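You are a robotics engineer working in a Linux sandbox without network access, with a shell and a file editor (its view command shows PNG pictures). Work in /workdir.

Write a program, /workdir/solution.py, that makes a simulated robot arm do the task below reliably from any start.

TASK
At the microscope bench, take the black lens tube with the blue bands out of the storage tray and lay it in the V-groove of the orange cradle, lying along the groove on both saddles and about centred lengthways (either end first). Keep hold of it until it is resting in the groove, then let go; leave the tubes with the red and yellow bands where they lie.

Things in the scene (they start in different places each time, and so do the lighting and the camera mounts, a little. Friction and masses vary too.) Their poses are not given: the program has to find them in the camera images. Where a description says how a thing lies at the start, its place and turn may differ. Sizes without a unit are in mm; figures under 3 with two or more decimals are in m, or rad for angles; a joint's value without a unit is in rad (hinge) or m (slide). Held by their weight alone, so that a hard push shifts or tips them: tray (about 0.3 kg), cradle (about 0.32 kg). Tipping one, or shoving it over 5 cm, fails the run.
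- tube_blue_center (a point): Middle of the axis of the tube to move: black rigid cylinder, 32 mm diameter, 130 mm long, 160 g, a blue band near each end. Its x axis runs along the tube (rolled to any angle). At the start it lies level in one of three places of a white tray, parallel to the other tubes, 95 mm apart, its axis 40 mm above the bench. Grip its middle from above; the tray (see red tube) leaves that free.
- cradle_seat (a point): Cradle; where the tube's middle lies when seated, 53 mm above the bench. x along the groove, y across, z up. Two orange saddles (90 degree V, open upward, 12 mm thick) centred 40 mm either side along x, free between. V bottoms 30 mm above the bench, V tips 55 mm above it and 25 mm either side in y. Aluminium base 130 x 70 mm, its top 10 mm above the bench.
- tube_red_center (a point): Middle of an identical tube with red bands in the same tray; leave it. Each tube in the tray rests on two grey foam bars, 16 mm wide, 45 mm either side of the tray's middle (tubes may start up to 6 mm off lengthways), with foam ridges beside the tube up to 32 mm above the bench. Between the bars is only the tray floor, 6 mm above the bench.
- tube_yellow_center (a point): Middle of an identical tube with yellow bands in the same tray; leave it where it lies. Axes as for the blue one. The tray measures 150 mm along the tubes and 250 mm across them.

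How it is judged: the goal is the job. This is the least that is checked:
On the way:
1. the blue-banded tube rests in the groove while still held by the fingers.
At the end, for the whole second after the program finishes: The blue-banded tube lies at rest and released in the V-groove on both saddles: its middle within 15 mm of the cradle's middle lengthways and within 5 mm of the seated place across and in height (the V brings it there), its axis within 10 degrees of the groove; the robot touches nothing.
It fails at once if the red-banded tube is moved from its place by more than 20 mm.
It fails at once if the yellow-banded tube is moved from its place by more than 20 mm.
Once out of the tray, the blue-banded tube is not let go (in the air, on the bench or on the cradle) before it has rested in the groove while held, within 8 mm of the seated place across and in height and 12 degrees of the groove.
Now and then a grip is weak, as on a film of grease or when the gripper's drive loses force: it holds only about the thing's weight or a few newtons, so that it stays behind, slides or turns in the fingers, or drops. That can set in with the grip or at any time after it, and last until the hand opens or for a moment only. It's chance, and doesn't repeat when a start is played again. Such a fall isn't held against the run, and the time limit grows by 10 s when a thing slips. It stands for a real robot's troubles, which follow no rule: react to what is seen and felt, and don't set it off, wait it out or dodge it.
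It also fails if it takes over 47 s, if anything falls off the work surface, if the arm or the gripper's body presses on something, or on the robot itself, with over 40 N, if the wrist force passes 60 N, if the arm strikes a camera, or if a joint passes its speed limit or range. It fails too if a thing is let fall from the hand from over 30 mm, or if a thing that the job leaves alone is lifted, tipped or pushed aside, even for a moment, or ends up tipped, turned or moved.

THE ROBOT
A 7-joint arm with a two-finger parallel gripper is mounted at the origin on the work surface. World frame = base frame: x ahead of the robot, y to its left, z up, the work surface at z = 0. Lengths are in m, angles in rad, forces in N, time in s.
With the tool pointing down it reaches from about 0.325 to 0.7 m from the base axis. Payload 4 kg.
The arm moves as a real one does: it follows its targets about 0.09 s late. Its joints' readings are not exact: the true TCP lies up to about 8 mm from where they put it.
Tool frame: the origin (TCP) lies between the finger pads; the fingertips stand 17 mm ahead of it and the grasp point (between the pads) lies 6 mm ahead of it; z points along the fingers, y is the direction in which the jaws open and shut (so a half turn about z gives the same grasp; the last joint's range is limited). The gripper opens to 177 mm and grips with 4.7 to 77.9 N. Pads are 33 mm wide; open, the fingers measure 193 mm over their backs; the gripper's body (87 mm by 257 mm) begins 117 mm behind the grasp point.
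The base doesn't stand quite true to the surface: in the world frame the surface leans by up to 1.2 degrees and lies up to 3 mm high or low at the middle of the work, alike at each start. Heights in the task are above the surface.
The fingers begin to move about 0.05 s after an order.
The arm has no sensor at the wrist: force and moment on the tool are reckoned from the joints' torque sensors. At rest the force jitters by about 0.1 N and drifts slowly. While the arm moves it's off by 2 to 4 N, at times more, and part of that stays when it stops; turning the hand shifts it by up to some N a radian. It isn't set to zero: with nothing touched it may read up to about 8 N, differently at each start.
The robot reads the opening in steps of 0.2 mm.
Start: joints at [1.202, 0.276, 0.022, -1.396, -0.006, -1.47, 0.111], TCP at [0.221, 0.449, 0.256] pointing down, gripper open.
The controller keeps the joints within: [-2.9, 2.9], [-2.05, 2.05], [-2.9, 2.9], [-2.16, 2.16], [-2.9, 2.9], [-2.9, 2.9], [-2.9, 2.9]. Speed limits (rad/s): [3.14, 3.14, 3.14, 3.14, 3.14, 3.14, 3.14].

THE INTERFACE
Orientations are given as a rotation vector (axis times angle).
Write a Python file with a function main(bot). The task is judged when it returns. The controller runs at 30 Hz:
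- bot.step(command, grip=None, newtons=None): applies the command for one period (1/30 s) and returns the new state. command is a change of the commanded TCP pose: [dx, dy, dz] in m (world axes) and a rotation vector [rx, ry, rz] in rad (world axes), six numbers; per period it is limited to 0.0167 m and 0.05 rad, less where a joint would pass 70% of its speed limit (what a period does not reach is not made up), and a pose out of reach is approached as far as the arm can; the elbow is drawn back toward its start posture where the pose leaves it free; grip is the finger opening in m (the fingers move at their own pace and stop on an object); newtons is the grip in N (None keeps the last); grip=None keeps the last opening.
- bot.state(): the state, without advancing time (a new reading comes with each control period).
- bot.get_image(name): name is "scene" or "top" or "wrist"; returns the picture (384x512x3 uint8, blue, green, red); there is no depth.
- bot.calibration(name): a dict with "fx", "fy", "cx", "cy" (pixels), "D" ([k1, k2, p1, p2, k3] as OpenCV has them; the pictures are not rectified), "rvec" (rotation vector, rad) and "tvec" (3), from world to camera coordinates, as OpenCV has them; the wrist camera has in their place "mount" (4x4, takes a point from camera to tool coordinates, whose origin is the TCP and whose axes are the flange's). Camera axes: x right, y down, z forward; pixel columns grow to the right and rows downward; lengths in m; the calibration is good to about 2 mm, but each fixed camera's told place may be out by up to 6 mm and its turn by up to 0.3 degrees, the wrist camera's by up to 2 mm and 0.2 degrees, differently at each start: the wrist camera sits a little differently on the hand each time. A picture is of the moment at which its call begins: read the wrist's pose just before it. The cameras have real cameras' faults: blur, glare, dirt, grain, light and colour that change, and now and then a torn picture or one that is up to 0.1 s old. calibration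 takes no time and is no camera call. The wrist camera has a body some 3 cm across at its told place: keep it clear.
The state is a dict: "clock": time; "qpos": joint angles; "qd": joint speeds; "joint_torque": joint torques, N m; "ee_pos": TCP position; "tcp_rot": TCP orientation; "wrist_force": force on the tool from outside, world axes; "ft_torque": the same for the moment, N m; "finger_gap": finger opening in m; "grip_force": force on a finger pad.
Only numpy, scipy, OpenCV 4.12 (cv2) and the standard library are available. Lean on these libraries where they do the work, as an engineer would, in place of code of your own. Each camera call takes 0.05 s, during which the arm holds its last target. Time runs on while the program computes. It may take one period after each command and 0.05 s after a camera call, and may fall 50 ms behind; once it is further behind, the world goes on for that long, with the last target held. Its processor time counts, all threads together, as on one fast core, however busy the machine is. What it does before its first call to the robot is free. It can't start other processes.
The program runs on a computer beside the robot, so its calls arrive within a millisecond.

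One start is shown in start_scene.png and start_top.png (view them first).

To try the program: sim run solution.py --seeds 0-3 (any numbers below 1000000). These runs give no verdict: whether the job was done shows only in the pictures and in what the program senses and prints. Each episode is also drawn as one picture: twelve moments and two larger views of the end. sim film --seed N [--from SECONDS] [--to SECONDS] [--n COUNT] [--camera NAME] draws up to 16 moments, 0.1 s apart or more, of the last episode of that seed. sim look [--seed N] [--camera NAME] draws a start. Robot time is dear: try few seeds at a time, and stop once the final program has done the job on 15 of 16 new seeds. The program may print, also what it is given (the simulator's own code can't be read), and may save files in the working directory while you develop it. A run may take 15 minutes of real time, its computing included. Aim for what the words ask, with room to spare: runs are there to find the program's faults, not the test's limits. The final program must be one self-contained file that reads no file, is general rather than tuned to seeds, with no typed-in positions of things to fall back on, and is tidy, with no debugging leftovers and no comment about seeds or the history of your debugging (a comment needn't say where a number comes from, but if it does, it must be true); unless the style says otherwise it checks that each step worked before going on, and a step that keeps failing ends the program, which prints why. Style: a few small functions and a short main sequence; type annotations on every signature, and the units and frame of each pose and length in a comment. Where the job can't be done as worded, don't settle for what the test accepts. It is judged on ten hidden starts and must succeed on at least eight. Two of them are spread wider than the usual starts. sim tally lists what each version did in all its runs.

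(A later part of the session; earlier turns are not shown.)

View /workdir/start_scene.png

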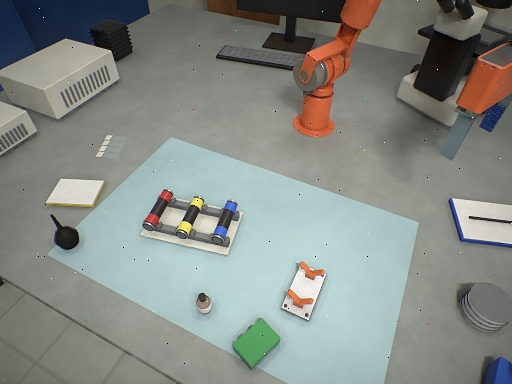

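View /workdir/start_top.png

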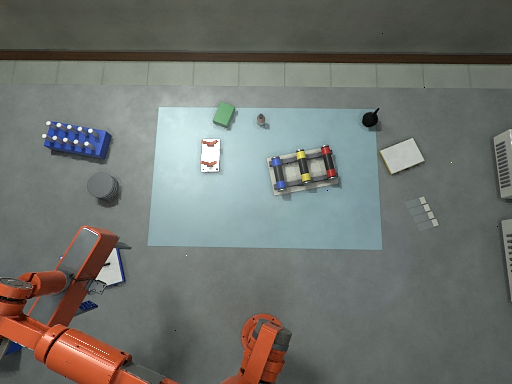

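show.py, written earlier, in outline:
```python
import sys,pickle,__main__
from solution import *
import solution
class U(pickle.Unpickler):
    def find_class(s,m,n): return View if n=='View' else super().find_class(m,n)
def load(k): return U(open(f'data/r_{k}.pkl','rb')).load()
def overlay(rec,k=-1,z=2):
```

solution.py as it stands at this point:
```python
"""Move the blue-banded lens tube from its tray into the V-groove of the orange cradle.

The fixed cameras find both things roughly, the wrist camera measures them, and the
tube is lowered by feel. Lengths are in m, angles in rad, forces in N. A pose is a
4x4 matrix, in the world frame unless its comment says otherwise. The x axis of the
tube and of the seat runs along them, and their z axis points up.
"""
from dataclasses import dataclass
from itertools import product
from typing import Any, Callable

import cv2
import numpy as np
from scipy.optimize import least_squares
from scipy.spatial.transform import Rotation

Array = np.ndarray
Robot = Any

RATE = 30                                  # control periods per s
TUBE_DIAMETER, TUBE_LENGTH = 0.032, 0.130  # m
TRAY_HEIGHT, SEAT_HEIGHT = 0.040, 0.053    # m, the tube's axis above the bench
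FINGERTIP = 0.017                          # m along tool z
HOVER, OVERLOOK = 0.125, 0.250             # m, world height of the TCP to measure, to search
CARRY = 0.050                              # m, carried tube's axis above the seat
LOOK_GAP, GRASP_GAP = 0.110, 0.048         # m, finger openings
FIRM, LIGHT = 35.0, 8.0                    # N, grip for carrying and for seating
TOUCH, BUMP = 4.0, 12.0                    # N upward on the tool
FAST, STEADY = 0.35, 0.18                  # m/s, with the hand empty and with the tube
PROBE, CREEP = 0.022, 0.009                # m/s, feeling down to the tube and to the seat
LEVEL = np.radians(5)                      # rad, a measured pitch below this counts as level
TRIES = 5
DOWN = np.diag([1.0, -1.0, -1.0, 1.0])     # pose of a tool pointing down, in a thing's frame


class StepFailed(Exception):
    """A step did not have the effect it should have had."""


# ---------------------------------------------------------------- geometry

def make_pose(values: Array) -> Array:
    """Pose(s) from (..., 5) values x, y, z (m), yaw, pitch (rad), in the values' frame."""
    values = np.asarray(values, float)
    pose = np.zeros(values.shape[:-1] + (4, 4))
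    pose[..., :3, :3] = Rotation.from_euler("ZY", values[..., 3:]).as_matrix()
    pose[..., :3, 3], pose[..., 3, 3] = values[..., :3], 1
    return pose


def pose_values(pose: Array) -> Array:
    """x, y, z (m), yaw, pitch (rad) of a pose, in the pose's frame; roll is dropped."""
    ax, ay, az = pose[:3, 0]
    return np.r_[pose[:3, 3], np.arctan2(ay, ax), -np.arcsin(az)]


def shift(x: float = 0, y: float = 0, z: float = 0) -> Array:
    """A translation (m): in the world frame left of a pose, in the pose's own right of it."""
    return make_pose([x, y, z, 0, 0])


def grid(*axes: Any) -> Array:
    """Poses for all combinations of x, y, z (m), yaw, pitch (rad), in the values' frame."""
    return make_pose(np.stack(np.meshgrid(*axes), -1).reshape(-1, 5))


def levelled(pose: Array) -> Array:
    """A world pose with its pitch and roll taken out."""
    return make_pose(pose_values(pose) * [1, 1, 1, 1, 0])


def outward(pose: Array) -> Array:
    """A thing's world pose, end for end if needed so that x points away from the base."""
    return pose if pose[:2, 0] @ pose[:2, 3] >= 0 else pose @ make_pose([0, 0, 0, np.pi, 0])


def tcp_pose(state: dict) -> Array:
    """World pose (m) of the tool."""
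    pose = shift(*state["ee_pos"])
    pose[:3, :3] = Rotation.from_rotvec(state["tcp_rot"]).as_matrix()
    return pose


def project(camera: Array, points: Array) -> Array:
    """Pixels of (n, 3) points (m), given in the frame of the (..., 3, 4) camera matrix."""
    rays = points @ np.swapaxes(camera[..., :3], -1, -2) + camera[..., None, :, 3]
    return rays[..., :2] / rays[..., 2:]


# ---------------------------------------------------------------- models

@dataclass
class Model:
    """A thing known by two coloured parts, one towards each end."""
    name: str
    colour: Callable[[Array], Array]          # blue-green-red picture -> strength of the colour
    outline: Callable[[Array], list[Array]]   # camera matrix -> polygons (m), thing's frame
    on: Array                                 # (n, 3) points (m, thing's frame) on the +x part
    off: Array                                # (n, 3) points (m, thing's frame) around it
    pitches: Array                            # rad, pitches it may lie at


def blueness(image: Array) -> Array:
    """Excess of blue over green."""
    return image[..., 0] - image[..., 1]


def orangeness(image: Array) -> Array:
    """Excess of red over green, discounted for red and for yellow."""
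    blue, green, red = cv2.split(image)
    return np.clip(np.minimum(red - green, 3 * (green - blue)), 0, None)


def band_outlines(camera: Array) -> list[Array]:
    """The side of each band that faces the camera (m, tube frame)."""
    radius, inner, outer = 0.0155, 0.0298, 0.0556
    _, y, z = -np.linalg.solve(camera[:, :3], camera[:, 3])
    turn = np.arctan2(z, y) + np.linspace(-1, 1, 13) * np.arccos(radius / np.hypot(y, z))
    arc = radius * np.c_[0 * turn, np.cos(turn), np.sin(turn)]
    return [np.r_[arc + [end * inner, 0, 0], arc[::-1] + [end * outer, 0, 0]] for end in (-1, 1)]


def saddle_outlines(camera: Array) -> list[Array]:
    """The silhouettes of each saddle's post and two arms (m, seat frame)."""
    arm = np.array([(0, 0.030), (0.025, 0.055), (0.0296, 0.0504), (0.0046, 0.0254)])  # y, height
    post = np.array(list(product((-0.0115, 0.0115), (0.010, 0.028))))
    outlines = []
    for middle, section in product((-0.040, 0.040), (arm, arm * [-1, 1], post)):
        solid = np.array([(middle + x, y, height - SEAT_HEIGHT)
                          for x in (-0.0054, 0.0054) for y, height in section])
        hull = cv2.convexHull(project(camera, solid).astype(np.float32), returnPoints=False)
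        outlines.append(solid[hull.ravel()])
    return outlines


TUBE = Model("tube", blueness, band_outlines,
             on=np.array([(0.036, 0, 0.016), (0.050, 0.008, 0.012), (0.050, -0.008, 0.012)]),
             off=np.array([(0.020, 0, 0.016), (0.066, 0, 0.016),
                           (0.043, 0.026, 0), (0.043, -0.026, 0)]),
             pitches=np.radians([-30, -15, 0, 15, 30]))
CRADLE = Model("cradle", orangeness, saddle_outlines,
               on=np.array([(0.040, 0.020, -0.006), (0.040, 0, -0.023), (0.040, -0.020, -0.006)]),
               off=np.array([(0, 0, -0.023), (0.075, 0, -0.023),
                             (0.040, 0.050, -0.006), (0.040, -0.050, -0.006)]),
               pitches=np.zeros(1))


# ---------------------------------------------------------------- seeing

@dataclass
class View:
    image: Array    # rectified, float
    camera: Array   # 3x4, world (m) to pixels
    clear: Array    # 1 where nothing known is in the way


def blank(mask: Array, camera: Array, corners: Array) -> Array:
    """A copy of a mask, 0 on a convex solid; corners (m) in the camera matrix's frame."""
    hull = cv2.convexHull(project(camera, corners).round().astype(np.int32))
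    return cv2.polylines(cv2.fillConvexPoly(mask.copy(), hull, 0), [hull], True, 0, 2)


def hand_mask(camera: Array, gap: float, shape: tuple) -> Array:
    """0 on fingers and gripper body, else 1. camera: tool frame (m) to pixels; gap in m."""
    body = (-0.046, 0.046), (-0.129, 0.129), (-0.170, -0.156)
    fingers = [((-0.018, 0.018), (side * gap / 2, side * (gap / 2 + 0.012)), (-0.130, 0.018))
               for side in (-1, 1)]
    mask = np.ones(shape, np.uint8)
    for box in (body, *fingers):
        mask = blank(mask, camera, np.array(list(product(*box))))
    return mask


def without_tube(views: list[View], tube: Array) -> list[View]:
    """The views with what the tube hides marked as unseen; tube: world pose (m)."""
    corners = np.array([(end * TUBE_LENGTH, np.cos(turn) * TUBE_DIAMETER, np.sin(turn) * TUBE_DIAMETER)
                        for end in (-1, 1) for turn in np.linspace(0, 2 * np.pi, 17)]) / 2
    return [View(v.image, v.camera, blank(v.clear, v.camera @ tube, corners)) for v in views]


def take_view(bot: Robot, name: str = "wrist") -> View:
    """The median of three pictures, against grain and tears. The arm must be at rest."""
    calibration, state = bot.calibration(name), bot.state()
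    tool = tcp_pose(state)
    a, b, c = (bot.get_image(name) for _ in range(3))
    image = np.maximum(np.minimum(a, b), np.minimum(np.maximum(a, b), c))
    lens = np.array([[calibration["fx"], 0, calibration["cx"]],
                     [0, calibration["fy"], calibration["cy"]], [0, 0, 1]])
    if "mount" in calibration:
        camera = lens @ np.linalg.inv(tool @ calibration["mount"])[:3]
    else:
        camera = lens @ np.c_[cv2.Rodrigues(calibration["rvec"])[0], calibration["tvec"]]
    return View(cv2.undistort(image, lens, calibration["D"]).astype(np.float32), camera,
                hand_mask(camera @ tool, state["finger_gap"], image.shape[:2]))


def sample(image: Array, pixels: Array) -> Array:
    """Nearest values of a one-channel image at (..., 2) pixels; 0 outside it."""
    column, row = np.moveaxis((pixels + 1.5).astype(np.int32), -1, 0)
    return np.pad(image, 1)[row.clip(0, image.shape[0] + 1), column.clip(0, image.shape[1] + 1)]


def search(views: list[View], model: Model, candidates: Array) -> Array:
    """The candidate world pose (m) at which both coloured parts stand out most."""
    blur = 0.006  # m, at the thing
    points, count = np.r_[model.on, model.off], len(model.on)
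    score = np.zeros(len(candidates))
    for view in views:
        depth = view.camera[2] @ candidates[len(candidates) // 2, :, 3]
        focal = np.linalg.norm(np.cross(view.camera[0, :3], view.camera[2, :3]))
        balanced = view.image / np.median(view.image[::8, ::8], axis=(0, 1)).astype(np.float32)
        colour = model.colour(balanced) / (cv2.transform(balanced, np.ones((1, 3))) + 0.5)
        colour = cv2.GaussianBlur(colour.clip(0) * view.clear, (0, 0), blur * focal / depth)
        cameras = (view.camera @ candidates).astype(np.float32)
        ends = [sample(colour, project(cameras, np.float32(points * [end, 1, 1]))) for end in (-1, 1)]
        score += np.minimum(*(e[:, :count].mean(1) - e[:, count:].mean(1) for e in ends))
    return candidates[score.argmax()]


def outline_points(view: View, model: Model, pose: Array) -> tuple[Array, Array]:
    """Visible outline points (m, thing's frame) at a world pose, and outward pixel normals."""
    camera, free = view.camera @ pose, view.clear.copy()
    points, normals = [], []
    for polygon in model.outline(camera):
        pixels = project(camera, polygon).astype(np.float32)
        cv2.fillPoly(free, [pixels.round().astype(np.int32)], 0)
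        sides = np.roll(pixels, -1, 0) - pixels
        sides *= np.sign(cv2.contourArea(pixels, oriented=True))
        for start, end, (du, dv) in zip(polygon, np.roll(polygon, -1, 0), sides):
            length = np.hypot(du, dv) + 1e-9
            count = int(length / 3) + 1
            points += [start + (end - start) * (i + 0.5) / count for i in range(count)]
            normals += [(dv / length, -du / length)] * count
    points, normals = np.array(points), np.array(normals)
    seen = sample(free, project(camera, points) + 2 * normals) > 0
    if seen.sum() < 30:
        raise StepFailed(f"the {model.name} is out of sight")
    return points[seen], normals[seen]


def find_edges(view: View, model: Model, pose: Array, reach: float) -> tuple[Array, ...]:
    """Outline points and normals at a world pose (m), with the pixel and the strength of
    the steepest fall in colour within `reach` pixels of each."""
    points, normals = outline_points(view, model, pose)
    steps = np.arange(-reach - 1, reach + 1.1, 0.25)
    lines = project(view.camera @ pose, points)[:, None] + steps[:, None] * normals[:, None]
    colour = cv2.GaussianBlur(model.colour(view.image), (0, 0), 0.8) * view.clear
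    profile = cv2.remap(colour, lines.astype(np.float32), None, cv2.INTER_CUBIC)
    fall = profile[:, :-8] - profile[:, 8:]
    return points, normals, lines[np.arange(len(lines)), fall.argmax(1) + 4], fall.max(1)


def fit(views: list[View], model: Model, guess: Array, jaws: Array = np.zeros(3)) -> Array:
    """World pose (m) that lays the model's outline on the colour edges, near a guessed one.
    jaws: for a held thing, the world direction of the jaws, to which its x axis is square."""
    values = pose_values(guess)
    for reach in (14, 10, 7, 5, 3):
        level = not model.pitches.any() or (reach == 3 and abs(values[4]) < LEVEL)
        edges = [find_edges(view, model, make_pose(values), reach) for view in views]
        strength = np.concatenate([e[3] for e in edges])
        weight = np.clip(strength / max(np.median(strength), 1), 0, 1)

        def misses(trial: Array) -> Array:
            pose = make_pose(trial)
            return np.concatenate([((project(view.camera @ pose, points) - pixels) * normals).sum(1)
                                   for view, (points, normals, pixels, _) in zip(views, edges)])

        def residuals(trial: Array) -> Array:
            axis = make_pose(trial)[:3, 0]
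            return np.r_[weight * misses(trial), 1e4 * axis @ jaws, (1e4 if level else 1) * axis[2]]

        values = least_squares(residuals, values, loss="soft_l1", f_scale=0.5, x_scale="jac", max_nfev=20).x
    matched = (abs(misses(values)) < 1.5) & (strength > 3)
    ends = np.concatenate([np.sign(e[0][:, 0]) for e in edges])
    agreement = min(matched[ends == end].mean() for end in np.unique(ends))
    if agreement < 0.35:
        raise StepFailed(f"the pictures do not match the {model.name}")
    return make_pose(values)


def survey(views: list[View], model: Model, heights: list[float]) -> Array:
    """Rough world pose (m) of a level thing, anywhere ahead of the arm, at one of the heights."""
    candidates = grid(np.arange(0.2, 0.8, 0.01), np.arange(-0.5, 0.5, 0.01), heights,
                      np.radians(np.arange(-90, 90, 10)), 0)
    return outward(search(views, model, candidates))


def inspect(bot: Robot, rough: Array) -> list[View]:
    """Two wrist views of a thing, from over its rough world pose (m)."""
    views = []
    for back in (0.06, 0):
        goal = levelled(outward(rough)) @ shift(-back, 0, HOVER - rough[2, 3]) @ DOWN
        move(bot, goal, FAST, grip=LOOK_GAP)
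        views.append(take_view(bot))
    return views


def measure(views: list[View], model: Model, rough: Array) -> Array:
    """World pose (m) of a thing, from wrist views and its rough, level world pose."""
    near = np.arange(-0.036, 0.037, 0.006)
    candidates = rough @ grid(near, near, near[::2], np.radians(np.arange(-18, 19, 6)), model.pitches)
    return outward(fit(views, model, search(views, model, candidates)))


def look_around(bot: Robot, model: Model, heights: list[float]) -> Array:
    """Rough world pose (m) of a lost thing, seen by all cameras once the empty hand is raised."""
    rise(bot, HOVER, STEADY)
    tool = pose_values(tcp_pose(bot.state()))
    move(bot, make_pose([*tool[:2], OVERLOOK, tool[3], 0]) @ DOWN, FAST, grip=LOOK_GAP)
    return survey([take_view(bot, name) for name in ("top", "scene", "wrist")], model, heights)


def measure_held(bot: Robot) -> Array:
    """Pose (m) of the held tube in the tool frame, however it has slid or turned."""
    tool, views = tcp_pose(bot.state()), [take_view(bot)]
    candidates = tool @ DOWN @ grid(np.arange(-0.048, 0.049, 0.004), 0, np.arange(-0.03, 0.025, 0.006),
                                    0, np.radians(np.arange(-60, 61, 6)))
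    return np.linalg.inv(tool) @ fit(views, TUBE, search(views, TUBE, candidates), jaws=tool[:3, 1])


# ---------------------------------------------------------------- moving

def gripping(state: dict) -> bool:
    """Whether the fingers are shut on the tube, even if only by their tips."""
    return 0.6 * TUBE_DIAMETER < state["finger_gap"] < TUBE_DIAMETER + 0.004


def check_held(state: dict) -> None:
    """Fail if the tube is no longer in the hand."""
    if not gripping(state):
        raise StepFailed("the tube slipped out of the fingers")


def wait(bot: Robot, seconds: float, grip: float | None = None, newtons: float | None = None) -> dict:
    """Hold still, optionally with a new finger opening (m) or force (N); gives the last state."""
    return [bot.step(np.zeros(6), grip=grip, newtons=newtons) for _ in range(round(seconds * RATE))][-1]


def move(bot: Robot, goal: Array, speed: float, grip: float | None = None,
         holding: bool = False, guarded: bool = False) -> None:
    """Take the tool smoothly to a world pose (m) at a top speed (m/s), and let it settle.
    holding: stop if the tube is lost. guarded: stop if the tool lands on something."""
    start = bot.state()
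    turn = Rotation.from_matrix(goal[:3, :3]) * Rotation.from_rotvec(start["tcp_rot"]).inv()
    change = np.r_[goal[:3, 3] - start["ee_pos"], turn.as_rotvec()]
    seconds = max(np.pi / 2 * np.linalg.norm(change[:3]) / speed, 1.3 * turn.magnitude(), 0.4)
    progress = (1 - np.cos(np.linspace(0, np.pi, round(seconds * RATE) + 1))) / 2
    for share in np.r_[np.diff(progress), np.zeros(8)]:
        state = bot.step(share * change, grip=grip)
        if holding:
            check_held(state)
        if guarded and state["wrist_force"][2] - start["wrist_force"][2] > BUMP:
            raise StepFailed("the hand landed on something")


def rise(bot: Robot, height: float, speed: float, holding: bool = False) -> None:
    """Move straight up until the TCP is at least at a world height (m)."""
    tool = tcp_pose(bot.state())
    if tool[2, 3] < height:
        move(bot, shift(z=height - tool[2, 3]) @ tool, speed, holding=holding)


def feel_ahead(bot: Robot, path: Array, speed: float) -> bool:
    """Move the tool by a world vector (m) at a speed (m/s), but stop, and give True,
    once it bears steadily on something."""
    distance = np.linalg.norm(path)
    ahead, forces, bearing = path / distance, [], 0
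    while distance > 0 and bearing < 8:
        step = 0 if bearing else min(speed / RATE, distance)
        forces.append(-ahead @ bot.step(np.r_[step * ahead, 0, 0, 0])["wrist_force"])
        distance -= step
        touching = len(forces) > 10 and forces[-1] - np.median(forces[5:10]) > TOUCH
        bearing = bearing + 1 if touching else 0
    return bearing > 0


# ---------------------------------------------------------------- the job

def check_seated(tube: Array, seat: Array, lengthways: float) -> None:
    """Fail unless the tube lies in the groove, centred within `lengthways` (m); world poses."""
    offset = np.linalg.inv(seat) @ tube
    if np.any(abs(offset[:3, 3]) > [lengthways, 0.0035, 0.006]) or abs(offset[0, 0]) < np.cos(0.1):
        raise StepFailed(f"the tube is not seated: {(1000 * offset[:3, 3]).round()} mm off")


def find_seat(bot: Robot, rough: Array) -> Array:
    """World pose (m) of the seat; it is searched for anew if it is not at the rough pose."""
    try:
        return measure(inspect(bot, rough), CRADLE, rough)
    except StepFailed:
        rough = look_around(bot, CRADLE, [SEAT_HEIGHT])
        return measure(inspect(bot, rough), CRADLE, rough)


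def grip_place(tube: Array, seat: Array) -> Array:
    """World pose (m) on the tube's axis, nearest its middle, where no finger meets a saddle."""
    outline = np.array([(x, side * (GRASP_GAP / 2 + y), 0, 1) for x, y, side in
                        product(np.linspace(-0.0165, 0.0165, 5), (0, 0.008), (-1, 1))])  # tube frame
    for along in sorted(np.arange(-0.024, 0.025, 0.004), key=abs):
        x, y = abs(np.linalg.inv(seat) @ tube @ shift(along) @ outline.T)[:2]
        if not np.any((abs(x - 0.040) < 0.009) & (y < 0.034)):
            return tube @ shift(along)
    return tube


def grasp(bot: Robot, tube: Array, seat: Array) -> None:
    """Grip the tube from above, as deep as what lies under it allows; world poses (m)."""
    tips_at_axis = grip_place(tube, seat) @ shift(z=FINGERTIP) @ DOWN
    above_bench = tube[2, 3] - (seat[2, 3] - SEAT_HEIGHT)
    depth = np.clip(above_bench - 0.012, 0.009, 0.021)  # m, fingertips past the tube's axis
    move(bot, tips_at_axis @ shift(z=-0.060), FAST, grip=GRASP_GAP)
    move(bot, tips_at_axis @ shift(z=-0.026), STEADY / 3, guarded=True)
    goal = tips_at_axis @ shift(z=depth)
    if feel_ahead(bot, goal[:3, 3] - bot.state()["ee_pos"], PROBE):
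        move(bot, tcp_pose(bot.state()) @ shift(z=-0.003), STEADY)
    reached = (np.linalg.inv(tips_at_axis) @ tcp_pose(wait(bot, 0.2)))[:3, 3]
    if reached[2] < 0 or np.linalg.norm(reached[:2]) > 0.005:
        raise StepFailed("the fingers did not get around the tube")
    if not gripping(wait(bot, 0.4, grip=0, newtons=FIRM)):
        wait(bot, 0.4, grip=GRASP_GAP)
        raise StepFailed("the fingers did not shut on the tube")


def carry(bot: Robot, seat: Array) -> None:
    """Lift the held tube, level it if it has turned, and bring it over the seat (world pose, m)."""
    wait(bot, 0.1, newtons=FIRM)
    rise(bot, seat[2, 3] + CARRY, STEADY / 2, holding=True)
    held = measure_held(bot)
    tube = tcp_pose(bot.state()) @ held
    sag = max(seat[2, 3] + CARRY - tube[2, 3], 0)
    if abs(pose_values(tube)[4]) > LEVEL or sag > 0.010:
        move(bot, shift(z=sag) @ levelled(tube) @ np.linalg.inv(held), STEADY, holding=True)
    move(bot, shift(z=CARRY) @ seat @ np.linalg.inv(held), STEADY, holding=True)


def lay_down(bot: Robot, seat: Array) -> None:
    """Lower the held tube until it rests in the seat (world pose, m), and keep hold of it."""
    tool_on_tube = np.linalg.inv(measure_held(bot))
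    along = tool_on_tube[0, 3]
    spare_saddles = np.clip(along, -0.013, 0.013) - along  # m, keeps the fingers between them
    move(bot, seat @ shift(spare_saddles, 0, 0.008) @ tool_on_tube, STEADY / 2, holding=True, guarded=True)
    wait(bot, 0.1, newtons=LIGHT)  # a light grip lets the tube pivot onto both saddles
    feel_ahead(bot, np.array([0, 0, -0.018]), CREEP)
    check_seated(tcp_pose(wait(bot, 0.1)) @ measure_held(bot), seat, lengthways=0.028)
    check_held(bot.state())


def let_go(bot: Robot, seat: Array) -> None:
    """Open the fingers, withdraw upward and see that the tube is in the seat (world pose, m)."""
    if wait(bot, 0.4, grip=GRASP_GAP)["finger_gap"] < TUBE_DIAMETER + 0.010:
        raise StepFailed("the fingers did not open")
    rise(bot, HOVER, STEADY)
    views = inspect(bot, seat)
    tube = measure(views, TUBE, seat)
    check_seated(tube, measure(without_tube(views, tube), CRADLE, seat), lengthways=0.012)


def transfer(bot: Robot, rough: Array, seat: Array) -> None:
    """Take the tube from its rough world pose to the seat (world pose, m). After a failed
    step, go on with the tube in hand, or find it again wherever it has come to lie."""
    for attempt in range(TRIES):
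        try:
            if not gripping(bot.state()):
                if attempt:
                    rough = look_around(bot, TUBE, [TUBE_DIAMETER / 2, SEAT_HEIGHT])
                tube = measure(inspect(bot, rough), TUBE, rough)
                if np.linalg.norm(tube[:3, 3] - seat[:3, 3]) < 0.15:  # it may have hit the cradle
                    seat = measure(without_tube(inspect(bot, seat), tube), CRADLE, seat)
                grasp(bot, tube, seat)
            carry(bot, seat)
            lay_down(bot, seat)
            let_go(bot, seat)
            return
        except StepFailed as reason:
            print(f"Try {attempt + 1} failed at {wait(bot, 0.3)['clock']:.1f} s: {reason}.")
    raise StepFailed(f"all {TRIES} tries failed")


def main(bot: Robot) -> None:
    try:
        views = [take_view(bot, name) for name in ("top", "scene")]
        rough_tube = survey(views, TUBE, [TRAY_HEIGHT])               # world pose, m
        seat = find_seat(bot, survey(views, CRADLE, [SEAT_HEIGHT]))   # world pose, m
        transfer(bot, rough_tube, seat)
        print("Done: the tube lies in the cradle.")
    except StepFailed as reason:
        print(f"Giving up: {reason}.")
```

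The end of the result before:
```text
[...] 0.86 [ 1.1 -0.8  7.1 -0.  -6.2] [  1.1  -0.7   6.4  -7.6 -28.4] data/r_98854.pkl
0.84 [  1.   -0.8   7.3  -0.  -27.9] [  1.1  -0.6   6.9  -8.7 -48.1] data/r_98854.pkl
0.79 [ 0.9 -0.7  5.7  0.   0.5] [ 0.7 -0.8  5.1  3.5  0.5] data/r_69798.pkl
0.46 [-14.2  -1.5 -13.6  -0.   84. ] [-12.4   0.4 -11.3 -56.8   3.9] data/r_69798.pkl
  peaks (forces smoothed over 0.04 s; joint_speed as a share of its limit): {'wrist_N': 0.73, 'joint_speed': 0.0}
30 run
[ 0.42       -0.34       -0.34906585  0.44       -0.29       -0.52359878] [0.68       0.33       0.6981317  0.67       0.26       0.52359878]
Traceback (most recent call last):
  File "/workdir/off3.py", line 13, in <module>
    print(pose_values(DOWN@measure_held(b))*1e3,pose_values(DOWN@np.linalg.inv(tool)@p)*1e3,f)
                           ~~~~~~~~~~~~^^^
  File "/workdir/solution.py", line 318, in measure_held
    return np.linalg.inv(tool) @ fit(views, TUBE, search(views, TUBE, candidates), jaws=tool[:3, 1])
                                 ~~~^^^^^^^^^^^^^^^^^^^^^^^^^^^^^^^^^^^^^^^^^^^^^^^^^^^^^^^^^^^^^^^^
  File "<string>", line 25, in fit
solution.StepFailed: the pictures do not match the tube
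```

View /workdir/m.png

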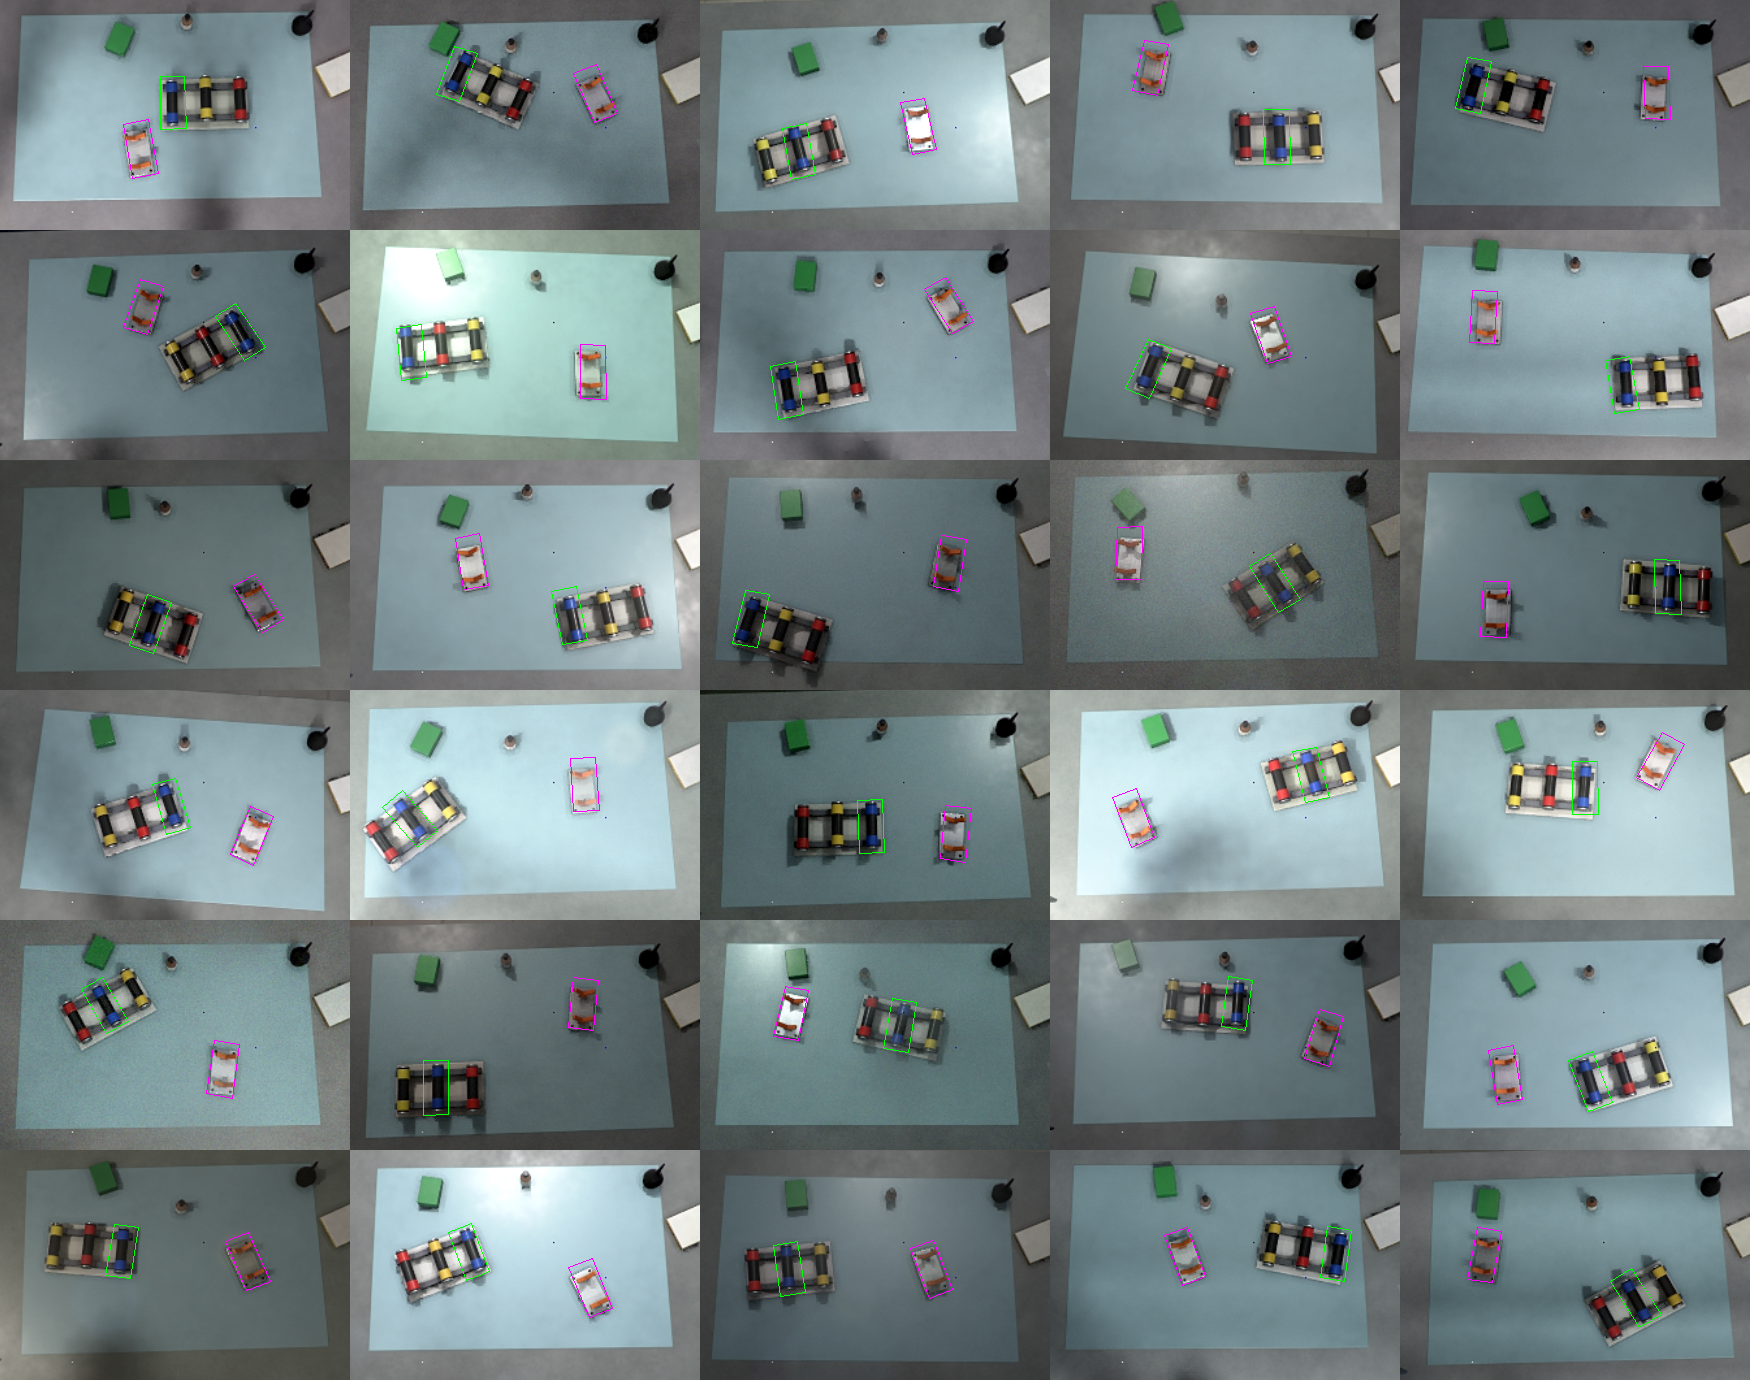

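```bash
cd /workdir; python3 - <<'E'
from show import *
d=load(69798)
cv2.imwrite('m.png',np.hstack([overlay(r,z=3) for r in d['fits'] if len(r[1])==1]))
for c,g,n,s in d['log']:
    if 27.5<s['clock']<36 and int(s['clock']*30)%6==0: print(round(s['clock'],2),np.round(s['ee_pos']*1e3,1),s['wrist_force'].round(1),round(s['grip_force'],1),s['finger_gap'])
E
```

View /workdir/m.png

```text
27.62 [ 577.8 -242.4   31.6] [-2.4  3.   0.3] 0.0 0.047936
27.82 [ 577.9 -242.4   27.2] [-2.2  2.   0.1] 0.0 0.047936
28.02 [ 578.  -242.3   22.8] [-3.   1.5 -0.3] 0.0 0.047936
28.23 [ 578.3 -242.4   21.8] [-5.6  2.7  9.9] 5.6 0.047936
28.43 [ 578.4 -242.5   21.8] [-5.5  2.7  9.7] 5.4 0.047936
28.62 [ 578.4 -242.5   21.8] [-5.5  2.7  9.4] 5.3 0.047936
28.82 [ 578.4 -242.5   21.8] [-4.1  1.8  8.2] 4.8 0.047936
29.02 [ 578.4 -242.5   21.8] [-3.9  2.1  7.8] 4.7 0.047936
29.23 [ 578.4 -242.5   21.8] [-3.6  1.9  7.5] 4.5 0.047936
29.43 [ 576.7 -246.5   21.8] [-3.3  0.5  3.6] 35.3 0.032528
29.62 [ 576.9 -246.1   21.8] [-3.8  0.6  4.1] 35.1 0.032528
29.82 [ 576.9 -246.1   21.8] [-3.8  0.8  3.8] 35.1 0.032528
30.02 [ 574.3 -242.4   23.6] [-2.4  2.3 -4.4] 33.3 0.032528
30.23 [ 577.  -240.8   39.5] [-2.4  3.5 -3.7] 33.3 0.032528
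30.43 [ 578.3 -240.5   58. ] [-1.7  2.9 -5.6] 33.3 0.032528
30.62 [ 578.3 -241.2   75.9] [-3.5  3.9 -3.6] 33.3 0.032528
30.82 [ 578.2 -241.8   90.4] [-2.8  3.5 -3.1] 33.3 0.032528
31.02 [ 578.1 -242.    98.7] [-4.2  2.1 -4.4] 33.3 0.032528
31.23 [ 577.9 -242.1  100.1] [-3.5  2.2 -4.8] 33.3 0.032528
31.61 [ 577.8 -242.1  100.6] [-3.6  1.9 -5. ] 33.3 0.032528
31.81 [ 578.1 -242.3  107.7] [-3.8  2.1 -4.4] 33.3 0.032528
32.01 [ 578.1 -242.3  111.1] [-3.4  0.9 -3.5] 33.3 0.032528
32.21 [ 578.1 -242.3  111.2] [-3.7  1.  -3.6] 33.3 0.032528
32.41 [ 582.  -257.   114.2] [-2.8  4.2 -4.3] 33.3 0.032528
32.61 [ 586.2 -291.7  113.3] [-2.1  2.4 -2.8] 33.3 0.032528
32.81 [ 588.4 -309.4  112.4] [-2.3  3.8 -2.4] 33.3 0.032528
33.23 [ 587.4 -306.8  110.9] [-3.6  1.6 -2.3] 33.3 0.032528
33.42 [ 589.5 -307.5  103.9] [-1.9  2.8 -3.8] 33.3 0.032528
33.62 [ 588.9 -306.1   86. ] [-2.4  1.3 -3.6] 33.3 0.032528
33.83 [ 589.1 -304.9   70.9] [-2.   1.6 -2.1] 33.3 0.032528
34.02 [ 588.9 -305.5   67. ] [-1.8  1.8 -2.1] 33.3 0.032528
34.23 [ 589.1 -305.8   66.9] [-2.1  1.8 -2.5] 9.9 0.031886
34.42 [ 588.6 -305.9   66.4] [-2.5  2.4 -2.4] 9.9 0.031886
34.62 [ 588.6 -306.    64.7] [-2.5  2.2 -2.2] 9.9 0.031886
34.83 [ 588.9 -305.6   62.9] [-2.6  3.  -2.1] 9.9 0.031886
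35.02 [ 589.8 -303.7   60.9] [-2.   3.7 -1.5] 9.9 0.031886
35.23 [ 589.3 -305.    59.3] [-2.3  3.  -0.8] 9.9 0.031886
35.42 [ 589.  -305.8   57.7] [-2.2  3.1  1.3] 10.0 0.031886
35.62 [ 589.  -305.9   57.7] [-3.5  4.1  5.2] 10.0 0.031886
```

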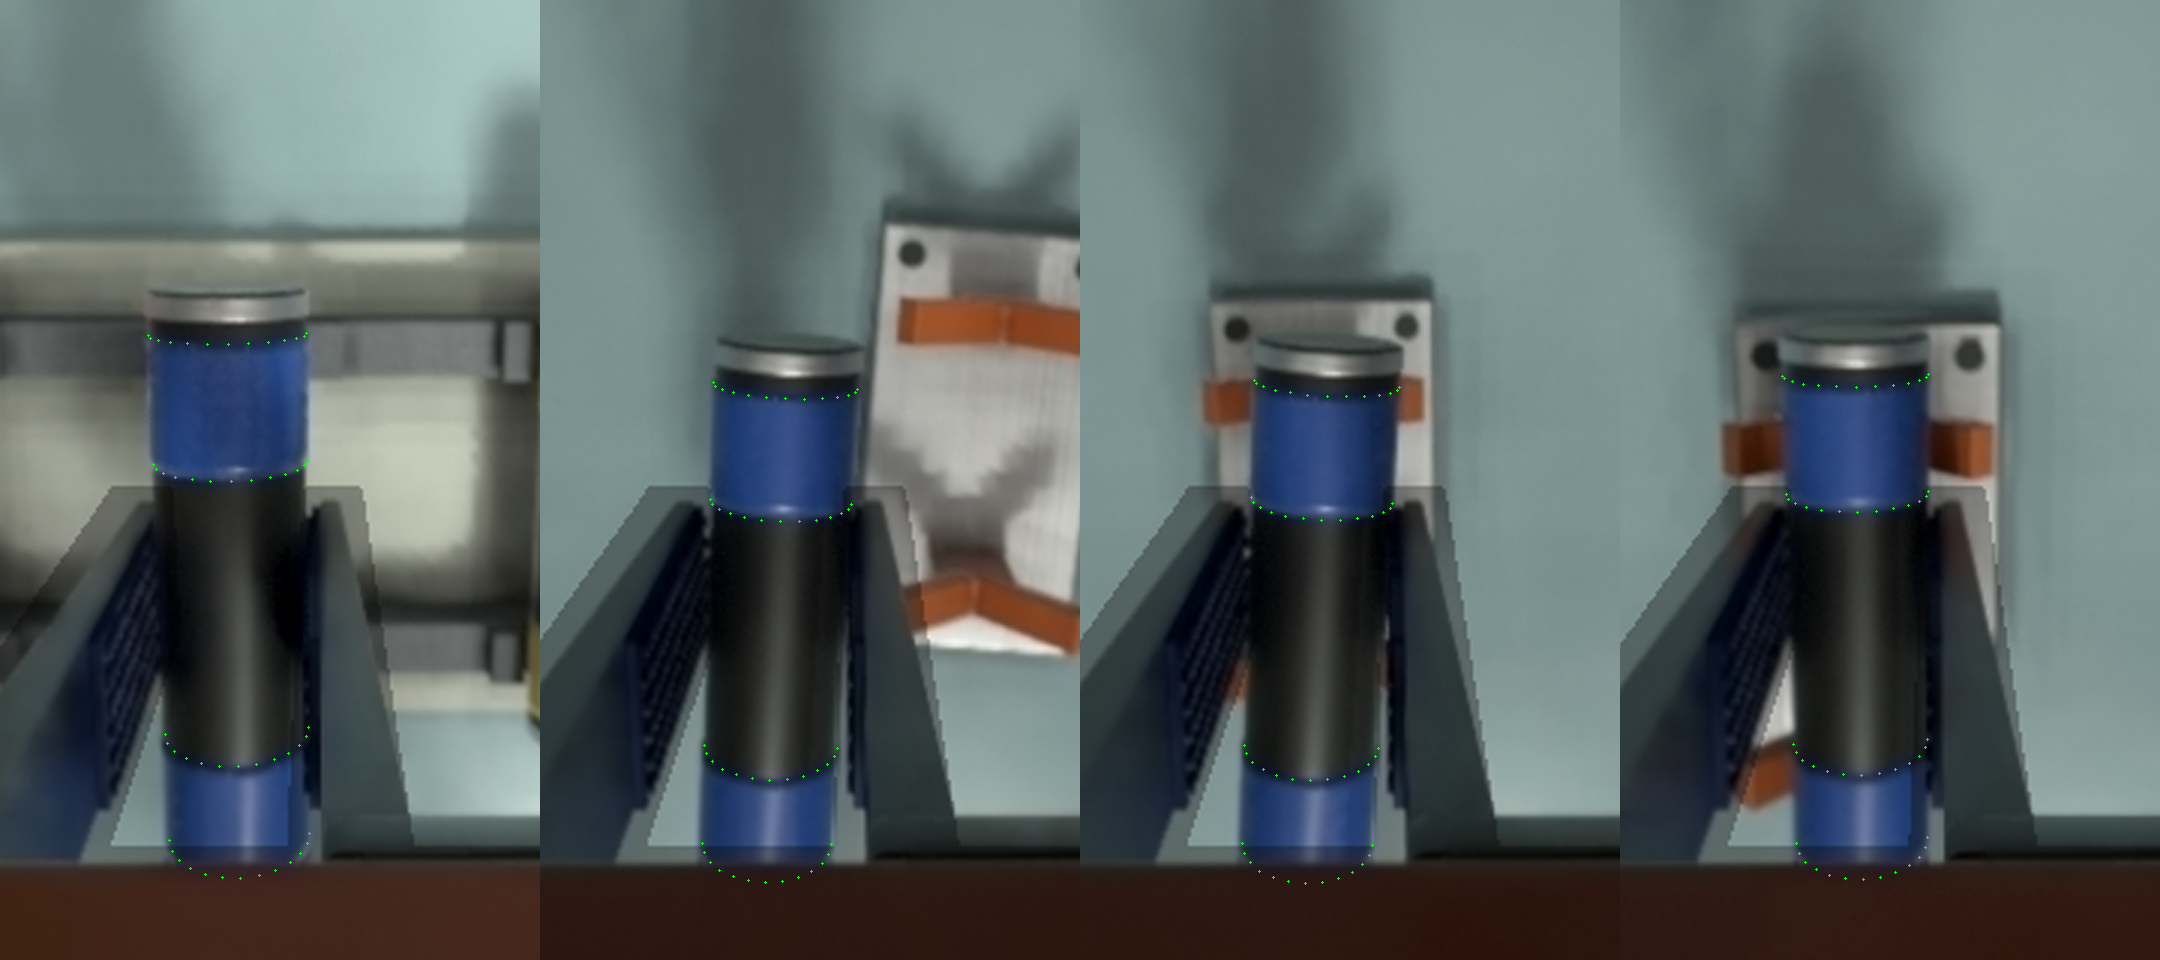

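```bash
cd /workdir; python3 - <<'E'
from show import *
for k,a,b in((69798,27.5,29.3),(26579,22.5,24.4)):
  d=load(k);z=None
  for c,g,n,s in d['log']:
    if a<s['clock']<b:
        z=s['ee_pos'][2]-.002 if z is None else z+c[2]
        print(round(s['clock'],2),round(z*1e3,1),np.round(s['ee_pos'][2]*1e3,1),s['wrist_force'].round(1),round(s['grip_force'],1))
  print()
E
```

```text
27.52 31.8 33.8 [-1.9  3.   0.6] 0.0
27.56 31.1 33.1 [-2.3  2.7  0.6] 0.0
27.59 30.3 32.3 [-2.4  2.9  0.4] 0.0
27.62 29.6 31.6 [-2.4  3.   0.3] 0.0
27.66 28.9 30.9 [-2.5  2.6  0.9] 0.0
27.69 28.1 30.1 [-2.2  2.3  0.6] 0.0
27.73 27.4 29.4 [-2.1  1.7 -0.1] 0.0
27.76 26.7 28.7 [-2.3  1.8 -0.6] 0.0
27.79 25.9 27.9 [-2.3  2.2 -0.7] 0.0
27.82 25.2 27.2 [-2.2  2.   0.1] 0.0
27.86 24.5 26.5 [-2.1  2.1  0.2] 0.0
27.89 23.7 25.7 [-2.7  2.5  0.1] 0.0
27.93 23.0 25.0 [-3.   2.4  0.2] 0.0
27.96 22.3 24.3 [-3.1  1.9  0.3] 0.0
27.99 21.5 23.5 [-3.4  1.6  0.1] 0.0
28.02 20.8 22.8 [-3.   1.5 -0.3] 0.0
28.06 20.1 22.1 [-3.2  1.8 -0.1] 0.4
28.09 19.3 21.9 [-4.6  2.2  4.9] 2.7
28.12 19.3 21.8 [-5.8  3.1  9.7] 5.5
28.16 19.3 21.8 [-6.3  2.6 10. ] 5.5
28.19 19.3 21.8 [-6.1  3.4 10.5] 5.8
28.23 19.3 21.8 [-5.6  2.7  9.9] 5.6
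28.26 19.3 21.8 [-5.7  2.8  9.6] 5.5
28.29 19.3 21.8 [-5.5  2.9  9.8] 5.6
28.32 19.3 21.8 [-5.5  3.   9.7] 5.5
28.36 19.4 21.8 [-5.5  2.8  9.7] 5.5
28.39 19.5 21.8 [-5.6  2.7  9.8] 5.4
28.43 19.8 21.8 [-5.5  2.7  9.7] 5.4
28.46 20.1 21.8 [-5.5  2.6  9.6] 5.4
28.49 20.4 21.8 [-5.4  2.7  9.6] 5.4
28.52 20.8 21.8 [-5.4  2.6  9.5] 5.4
28.56 21.2 21.8 [-5.4  2.8  9.5] 5.3
28.59 21.6 21.8 [-5.3  2.7  9.5] 5.3
28.62 21.9 21.8 [-5.5  2.7  9.4] 5.3
28.66 22.1 21.8 [-5.4  2.8  9.3] 5.3
28.69 22.3 21.8 [-4.7  2.1  9.2] 5.1
28.73 22.3 21.8 [-4.5  2.   8.6] 4.9
28.76 22.3 21.8 [-4.1  2.2  8.3] 4.9
28.79 22.3 21.8 [-3.9  1.9  8.3] 4.8
28.82 22.3 21.8 [-4.1  1.8  8.2] 4.8
28.86 22.3 21.8 [-4.1  1.7  8.3] 4.8
28.89 22.3 21.8 [-4.2  1.7  8.3] 4.8
28.93 22.3 21.8 [-4.2  1.6  8.2] 4.8
28.96 22.3 21.8 [-4.   1.9  8.2] 4.7
28.99 22.3 21.8 [-4.   2.1  8.1] 4.7
29.02 22.3 21.8 [-3.9  2.1  7.8] 4.7
29.06 22.3 21.8 [-3.7  1.9  7.9] 4.6
29.09 22.3 21.8 [-3.7  2.1  7.8] 4.6
29.12 22.3 21.8 [-3.7  2.3  7.8] 4.6
29.16 22.3 21.8 [-3.7  2.1  7.9] 4.6
29.19 22.3 21.8 [-3.9  1.8  7.7] 4.5
29.23 22.3 21.8 [-3.6  1.9  7.5] 4.5
29.26 22.3 21.8 [-3.8  0.7  5.5] 3.6
29.29 22.3 21.8 [-3.5 -2.4  4.9] 3.2

22.52 59.4 61.4 [-1.3  1.  -0.8] 0.0
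22.55 58.7 60.7 [-1.7  1.2 -0.8] 0.0
22.58 58.0 60.0 [-1.8  1.4 -1. ] 0.0
22.62 57.3 59.2 [-1.4  1.  -1.6] 0.0
22.65 56.5 58.5 [-0.9  1.4 -1.9] 0.0
22.68 55.8 57.8 [-1.1  1.8 -2.3] 0.0
22.72 55.1 57.1 [-1.2  2.1 -2. ] 0.0
22.75 54.3 56.3 [-0.6  1.4 -2. ] 0.0
22.78 53.6 55.6 [-0.9  1.9 -1.5] 0.0
22.82 52.9 54.9 [-1.2  1.9 -1.2] 0.0
22.85 52.1 54.1 [-1.2  1.8 -1. ] 0.0
22.88 51.4 53.4 [-1.   1.7 -0.7] 0.0
22.92 50.7 52.7 [-0.8  1.7 -0.2] 0.0
22.95 49.9 51.9 [-1.1  1.3 -0.5] 0.0
22.98 49.2 51.2 [-1.3  1.5 -0. ] 0.0
23.02 48.5 50.5 [-1.1  1.2  0.2] 0.0
23.05 47.7 49.7 [-0.7  1.   0.5] 0.0
23.08 47.0 49.0 [-0.8  0.8  0.1] 0.0
23.12 46.3 48.3 [-0.8  1.  -0.3] 0.0
23.15 45.5 47.5 [-0.6  0.7 -0.4] 0.0
23.18 44.8 46.8 [-0.4  0.2  0.1] 0.0
23.22 44.1 46.1 [-0.3  0.2  2. ] 0.9
23.25 43.3 45.7 [-0.8  0.4  6.1] 2.7
23.28 43.3 45.6 [-0.7  0.2  9.1] 4.2
23.32 43.3 45.5 [-0.6  0.  10.2] 4.9
23.35 43.3 45.5 [-0.7  0.2 10.3] 4.9
23.38 43.3 45.4 [-1.   0.2 10.5] 4.9
23.42 43.3 45.4 [-1.1  0.2 10.6] 5.0
23.45 43.3 45.4 [-1.1  0.2 10.7] 5.0
23.48 43.3 45.4 [-1.   0.4 10.6] 5.0
23.52 43.4 45.4 [-1.2  0.2 10.7] 5.0
23.55 43.5 45.4 [-1.1  0.2 10.7] 5.0
23.58 43.8 45.4 [-1.1  0.2 10.8] 5.0
23.62 44.1 45.4 [-1.1  0.3 10.4] 5.0
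23.65 44.5 45.4 [-1.1  0.2 10.6] 5.0
23.68 44.8 45.4 [-0.9  0.2 10.7] 5.0
23.72 45.2 45.4 [-1.2  0.3 10.8] 5.0
23.75 45.6 45.4 [-1.   0.3 10.6] 5.0
23.78 45.9 45.4 [-0.4  0.3 10.4] 4.8
23.82 46.1 45.4 [-0.7  0.4 10.4] 4.8
23.85 46.3 45.4 [-0.4  0.4 10.6] 4.9
23.88 46.3 45.4 [-0.6  0.5 10.3] 4.9
23.92 46.3 45.5 [-0.6  0.5 10.2] 4.9
23.95 46.3 45.5 [-0.5  0.6 10.4] 4.9
23.98 46.3 45.4 [-0.5  0.4 10.3] 4.9
24.02 46.3 45.4 [-0.5  0.5 10.2] 4.9
24.05 46.3 45.4 [-0.5  0.3 10.3] 4.9
24.08 46.3 45.4 [-0.5  0.5 10.3] 4.9
24.12 46.3 45.4 [-0.6  0.4 10.4] 4.9
24.15 46.3 45.5 [-0.7  0.6 10.2] 4.9
24.18 46.3 45.5 [-0.6  0.4 10.2] 4.9
24.22 46.3 45.5 [-0.5  0.3 10.4] 4.9
24.25 46.3 45.5 [-0.5  0.4 10.3] 4.9
24.28 46.3 45.4 [-0.3  0.2 10.3] 4.9
24.32 46.3 45.4 [-0.5  0.5 10.2] 4.9
24.35 46.3 45.4 [-0.4  0.5 10.2] 4.9
24.38 46.3 45.4 [-0.5  0.3 10.3] 4.9
```

```bash
cd /workdir; python3 - <<'E'
s=open('solution.py').read()
def rep(a,b):
    global s
    assert a in s,a
    s=s.replace(a,b)
rep('''def fit(views: list[View], model: Model, guess: Array, jaws: Array = np.zeros(3)) -> Array:
    """World pose (m) that lays the model's outline on the colour edges, near a guessed one.
    jaws: for a held thing, the world direction of the jaws, to which its x axis is square."""
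''','''def fit(views: list[View], model: Model, guess: Array) -> Array:
    """World pose (m) that lays the model's outline on the colour edges, near a guessed one."""
''')
rep('''        def residuals(trial: Array) -> Array:
            axis = make_pose(trial)[:3, 0]
            return np.r_[weight * misses(trial), 1e4 * axis @ jaws, (1e4 if level else 1) * axis[2]]
''','''        def residuals(trial: Array) -> Array:
            return np.r_[weight * misses(trial), (1e4 if level else 1) * trial[4]]
''')
rep(", jaws=tool[:3, 1])",")")
rep('''        move(bot, tcp_pose(bot.state()) @ shift(z=-0.003), STEADY)
''','''        landed = tcp_pose(bot.state())
        for clearance in (0.008, 0.001):  # m; joint friction would swallow a short step back
            move(bot, landed @ shift(z=-clearance), STEADY)
''')
a=s.index("    tool_on_tube = np");b=s.index("    feel_ahead(bot, np.array([0, 0, -0.018])")
s=s[:a]+'''    for newtons in (FIRM, LIGHT):  # a light grip lets the tube straighten and meet both saddles
        wait(bot, 0.1, newtons=newtons)
        tool_on_tube = np.linalg.inv(measure_held(bot))  # pose in the tube frame, m
        along = tool_on_tube[0, 3]
        off_centre = np.clip(along, -0.013, 0.013) - along  # m, keeps the fingers off the saddles
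        move(bot, seat @ shift(off_centre, 0, 0.008) @ tool_on_tube, STEADY / 2, holding=True, guarded=True)
'''+s[b:]
open('solution.py','w').write(s)
E
cat > turn.txt <<'E'
TURN={61994:(0,25),14432:(0,-25),26579:(.022,12)}
_grasp=grasp;_mh=measure_held;N=[0,0]
def grasp(bot,tube,seat):
    key=int(abs(bot.calibration('top')['tvec'][0])*1e7)%100000
    if key in TURN and not N[0]:
        N[:]=1,1;x,p=TURN[key];tube=tube@make_pose([x*.9,0,0.003,0,np.radians(p)])
    _grasp(bot,tube,seat)
def measure_held(bot):
    if N[1]:
        N[1]=0;t=pose_values(tcp_pose(bot.state()));move(bot,make_pose([t[0],t[1],t[2]+.005,t[3],0])@DOWN,.1)
    return _mh(bot)
E
cat inject.txt turn.txt > i2.txt; sed -i 's/inject.txt/i2.txt/' mk.sh; . ./mk.sh; mk "{69798:('left',.2),26579:('no',0),61994:('no',0),14432:('no',0)}"; sim run dev.py --seeds 3-6
```

```text
seed 3: ran (28.17 s, 0.61 s of it while the program computed)
  peaks (forces smoothed over 0.04 s; joint_speed as a share of its limit): {'wrist_N': 6.88, 'joint_speed': 0.51}
  printed:
    survey tube [ 410.  -250.    40.  -174.5    0. ]
    survey cradle [ 560.   200.    53.  -349.1    0. ]
    3.8 cradle g0 fit [ 551.8  196.    54.2 -335.5    0. ] tool [ -4.9  -6.  -71.3  11.8  -1.5]
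    7.2 tube g0 fit [ 401.2 -253.3   40.7  -98.5    0. ] tool [ -6.9  -4.3 -84.1  78.   -2.2]
    14.5 tube g35 fit [ 405.  -252.3  116.   -97.7 -429.7] tool [   5.3    1.5    5.5   -1.3 -428.9]
    20.0 tube g35 fit [ 552.3  197.   104.5 -331.4    0. ] tool [   4.4   -0.9    5.6   -6.5 -432.1]
    21.3 tube g8 fit [ 552.1  194.7   62.  -331.1    0. ] tool [   4.2   -0.3    5.4    0.2 -431.8]
    23.6 tube g8 fit [ 552.1  197.5   54.3 -334.2    0. ] tool [   4.6   -0.5    6.1    0.3 -433.3]
      seated? [-0.3  1.6  0.1  1.4 -0. ]
    26.7 tube g0 fit [ 548.   198.7   53.2 -334.1    0. ] tool [ -3.    0.9 -70.2  -4.8  -1.7]
    26.8 cradle g0 fit [ 551.4  197.1   53.8 -335.6   -0. ] tool [  0.7   0.2 -69.6  -6.9  -1.4]
      seated? [-3.7  0.4 -0.6  1.5  0. ]
    Done: the tube lies in the cradle.
    key 61994
seed 4: ran (36.01 s, 1.11 s of it while the program computed)
  peaks (forces smoothed over 0.04 s; joint_speed as a share of its limit): {'wrist_N': 11.69, 'joint_speed': 0.29}
  printed:
    survey tube [ 540.   200.    40.  -174.5    0. ]
    survey cradle [ 580.  -300.    53.  -349.1    0. ]
    5.6 cradle g0 fit [ 575.4 -303.2   49.6 -318.     0. ] tool [ -2.5  -4.5 -76.1  31.7   0.6]
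    9.3 tube g0 fit [ 535.   194.    36.8 -111.7    0. ] tool [ -2.4  -6.4 -88.   61.7  -3. ]
    15.6 tube g35 fit [ 535.4  193.2  104.7 -110.5    0. ] tool [ 0.6 -0.8  5.2  1.6  0.5]
      INJECT left 0.2 18.1
    Try 1 failed at 18.8 s: the tube slipped out of the fingers.
    survey tube [ 560.  -240.    16.  -174.5    0. ]
    23.1 tube g0 fit [ 555.6 -238.9   10.2 -168.6    0. ] tool [  -2.4    0.5 -114.3    7.7   -3.3]
    24.8 cradle g0 fit [ 576.5 -303.    49.2 -312.2    0. ] tool [  1.6   0.7 -76.6   2.7  -0.3]
    Try 2 failed at 32.4 s: the pictures do not match the tube.
    Try 3 failed at 33.6 s: the pictures do not match the tube.
    Try 4 failed at 34.2 s: the pictures do not match the tube.
    Try 5 failed at 34.7 s: the pictures do not match the tube.
    Giving up: all 5 tries failed.
    key 69798
seed 5: ran (24.75 s, 0.68 s of it while the program computed)
  peaks (forces smoothed over 0.04 s; joint_speed as a share of its limit): {'wrist_N': 6.41, 'joint_speed': 0.68}
  printed:
    survey tube [450. -50.  40.   0.  -0.]
    survey cradle [ 640.   100.    53.  -523.6    0. ]
    4.3 cradle g0 fit [ 632.6   98.6   49.3 -454.2    0. ] tool [ -5.3  -4.6 -76.6  68.5   0.3]
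    6.8 tube g0 fit [450.4 -53.   38.1  42.7   0. ] tool [  1.4  -3.7 -87.   42.2  -1.4]
    14.0 tube g35 fit [448.3 -53.8 104.8  39.6 417.8] tool [ -4.3  -2.1  -0.2  -5.8 418.3]
    17.4 tube g35 fit [ 632.6   98.3   98.9 -458.     0. ] tool [ -4.8  -0.5  -0.2  -4.3 419.1]
    18.7 tube g8 fit [ 632.3   98.3   55.8 -456.2    0. ] tool [ -5.2  -1.   -0.8  -7.3 419. ]
    20.3 tube g8 fit [ 633.    99.3   48.5 -456.5    0. ] tool [ -8.3  -0.6  -5.8 -10.7 421. ]
      seated? [ 0.1  0.7 -0.8 -2.3 -0. ]
    23.3 tube g0 fit [ 633.5   99.6   48.6 -449.9    0. ] tool [  1.7   1.9 -74.4   4.5  -4. ]
    23.4 cradle g0 fit [ 634.6   98.7   49.3 -448.9    0. ] tool [  2.7   2.3 -73.6   6.4  -3.9]
      seated? [-1.4  0.4 -0.8 -0.9  0. ]
    Done: the tube lies in the cradle.
    key 14432
seed 6: ran (25.47 s, 0.67 s of it while the program computed)
  peaks (forces smoothed over 0.04 s; joint_speed as a share of its limit): {'wrist_N': 5.83, 'joint_speed': 0.63}
  printed:
    survey tube [ 490.   140.    40.  -174.5    0. ]
    survey cradle [ 610.   -80.    53.  -174.5    0. ]
    4.8 cradle g0 fit [ 602.5  -84.2   51.8 -167.4    0. ] tool [ -5.6  -5.1 -73.6   7.8  -0.1]
    7.4 tube g0 fit [ 485.1  137.6   39.5 -125.8    0. ] tool [ -3.   -3.5 -85.7  45.5  -1.7]
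    14.3 tube g35 fit [ 487.2  136.1  107.8 -133.  -196.4] tool [ -16.9   -1.     0.1   -6.7 -195.8]
    17.7 tube g35 fit [ 602.8  -84.4  101.7 -163.7    0. ] tool [ -16.9   -1.4    0.1   -2.3 -199.9]
    18.9 tube g8 fit [ 598.5  -85.1   59.6 -171.2   -0. ] tool [ -16.7   -1.3    0.1   -2.8 -200.7]
    21.1 tube g8 fit [ 600.6  -83.5   53.4 -161.3    0. ] tool [ -16.    -1.2    1.5    0.8 -198.9]
      seated? [-1.9  0.5  1.6  6.1 -0. ]
    24.0 tube g0 fit [ 597.3  -82.4   50.1 -160.5    0. ] tool [ -3.6  -0.3 -73.7   5.1  -3.2]
    24.1 cradle g0 fit [ 603.2  -83.6   50.9 -157.9    0. ] tool [  2.2  -1.1 -72.8   6.8  -3.1]
      seated? [-6.   0.2 -0.8 -2.6  0. ]
    Done: the tube lies in the cradle.
    key 26579
seed 3 drawn, picture: /workdir/pics/film_56_3.png
seed 4 drawn, picture: /workdir/pics/film_56_4.png
seed 5 drawn, picture: /workdir/pics/film_56_5.png
seed 6 drawn, picture: /workdir/pics/film_56_6.png
4 run
```

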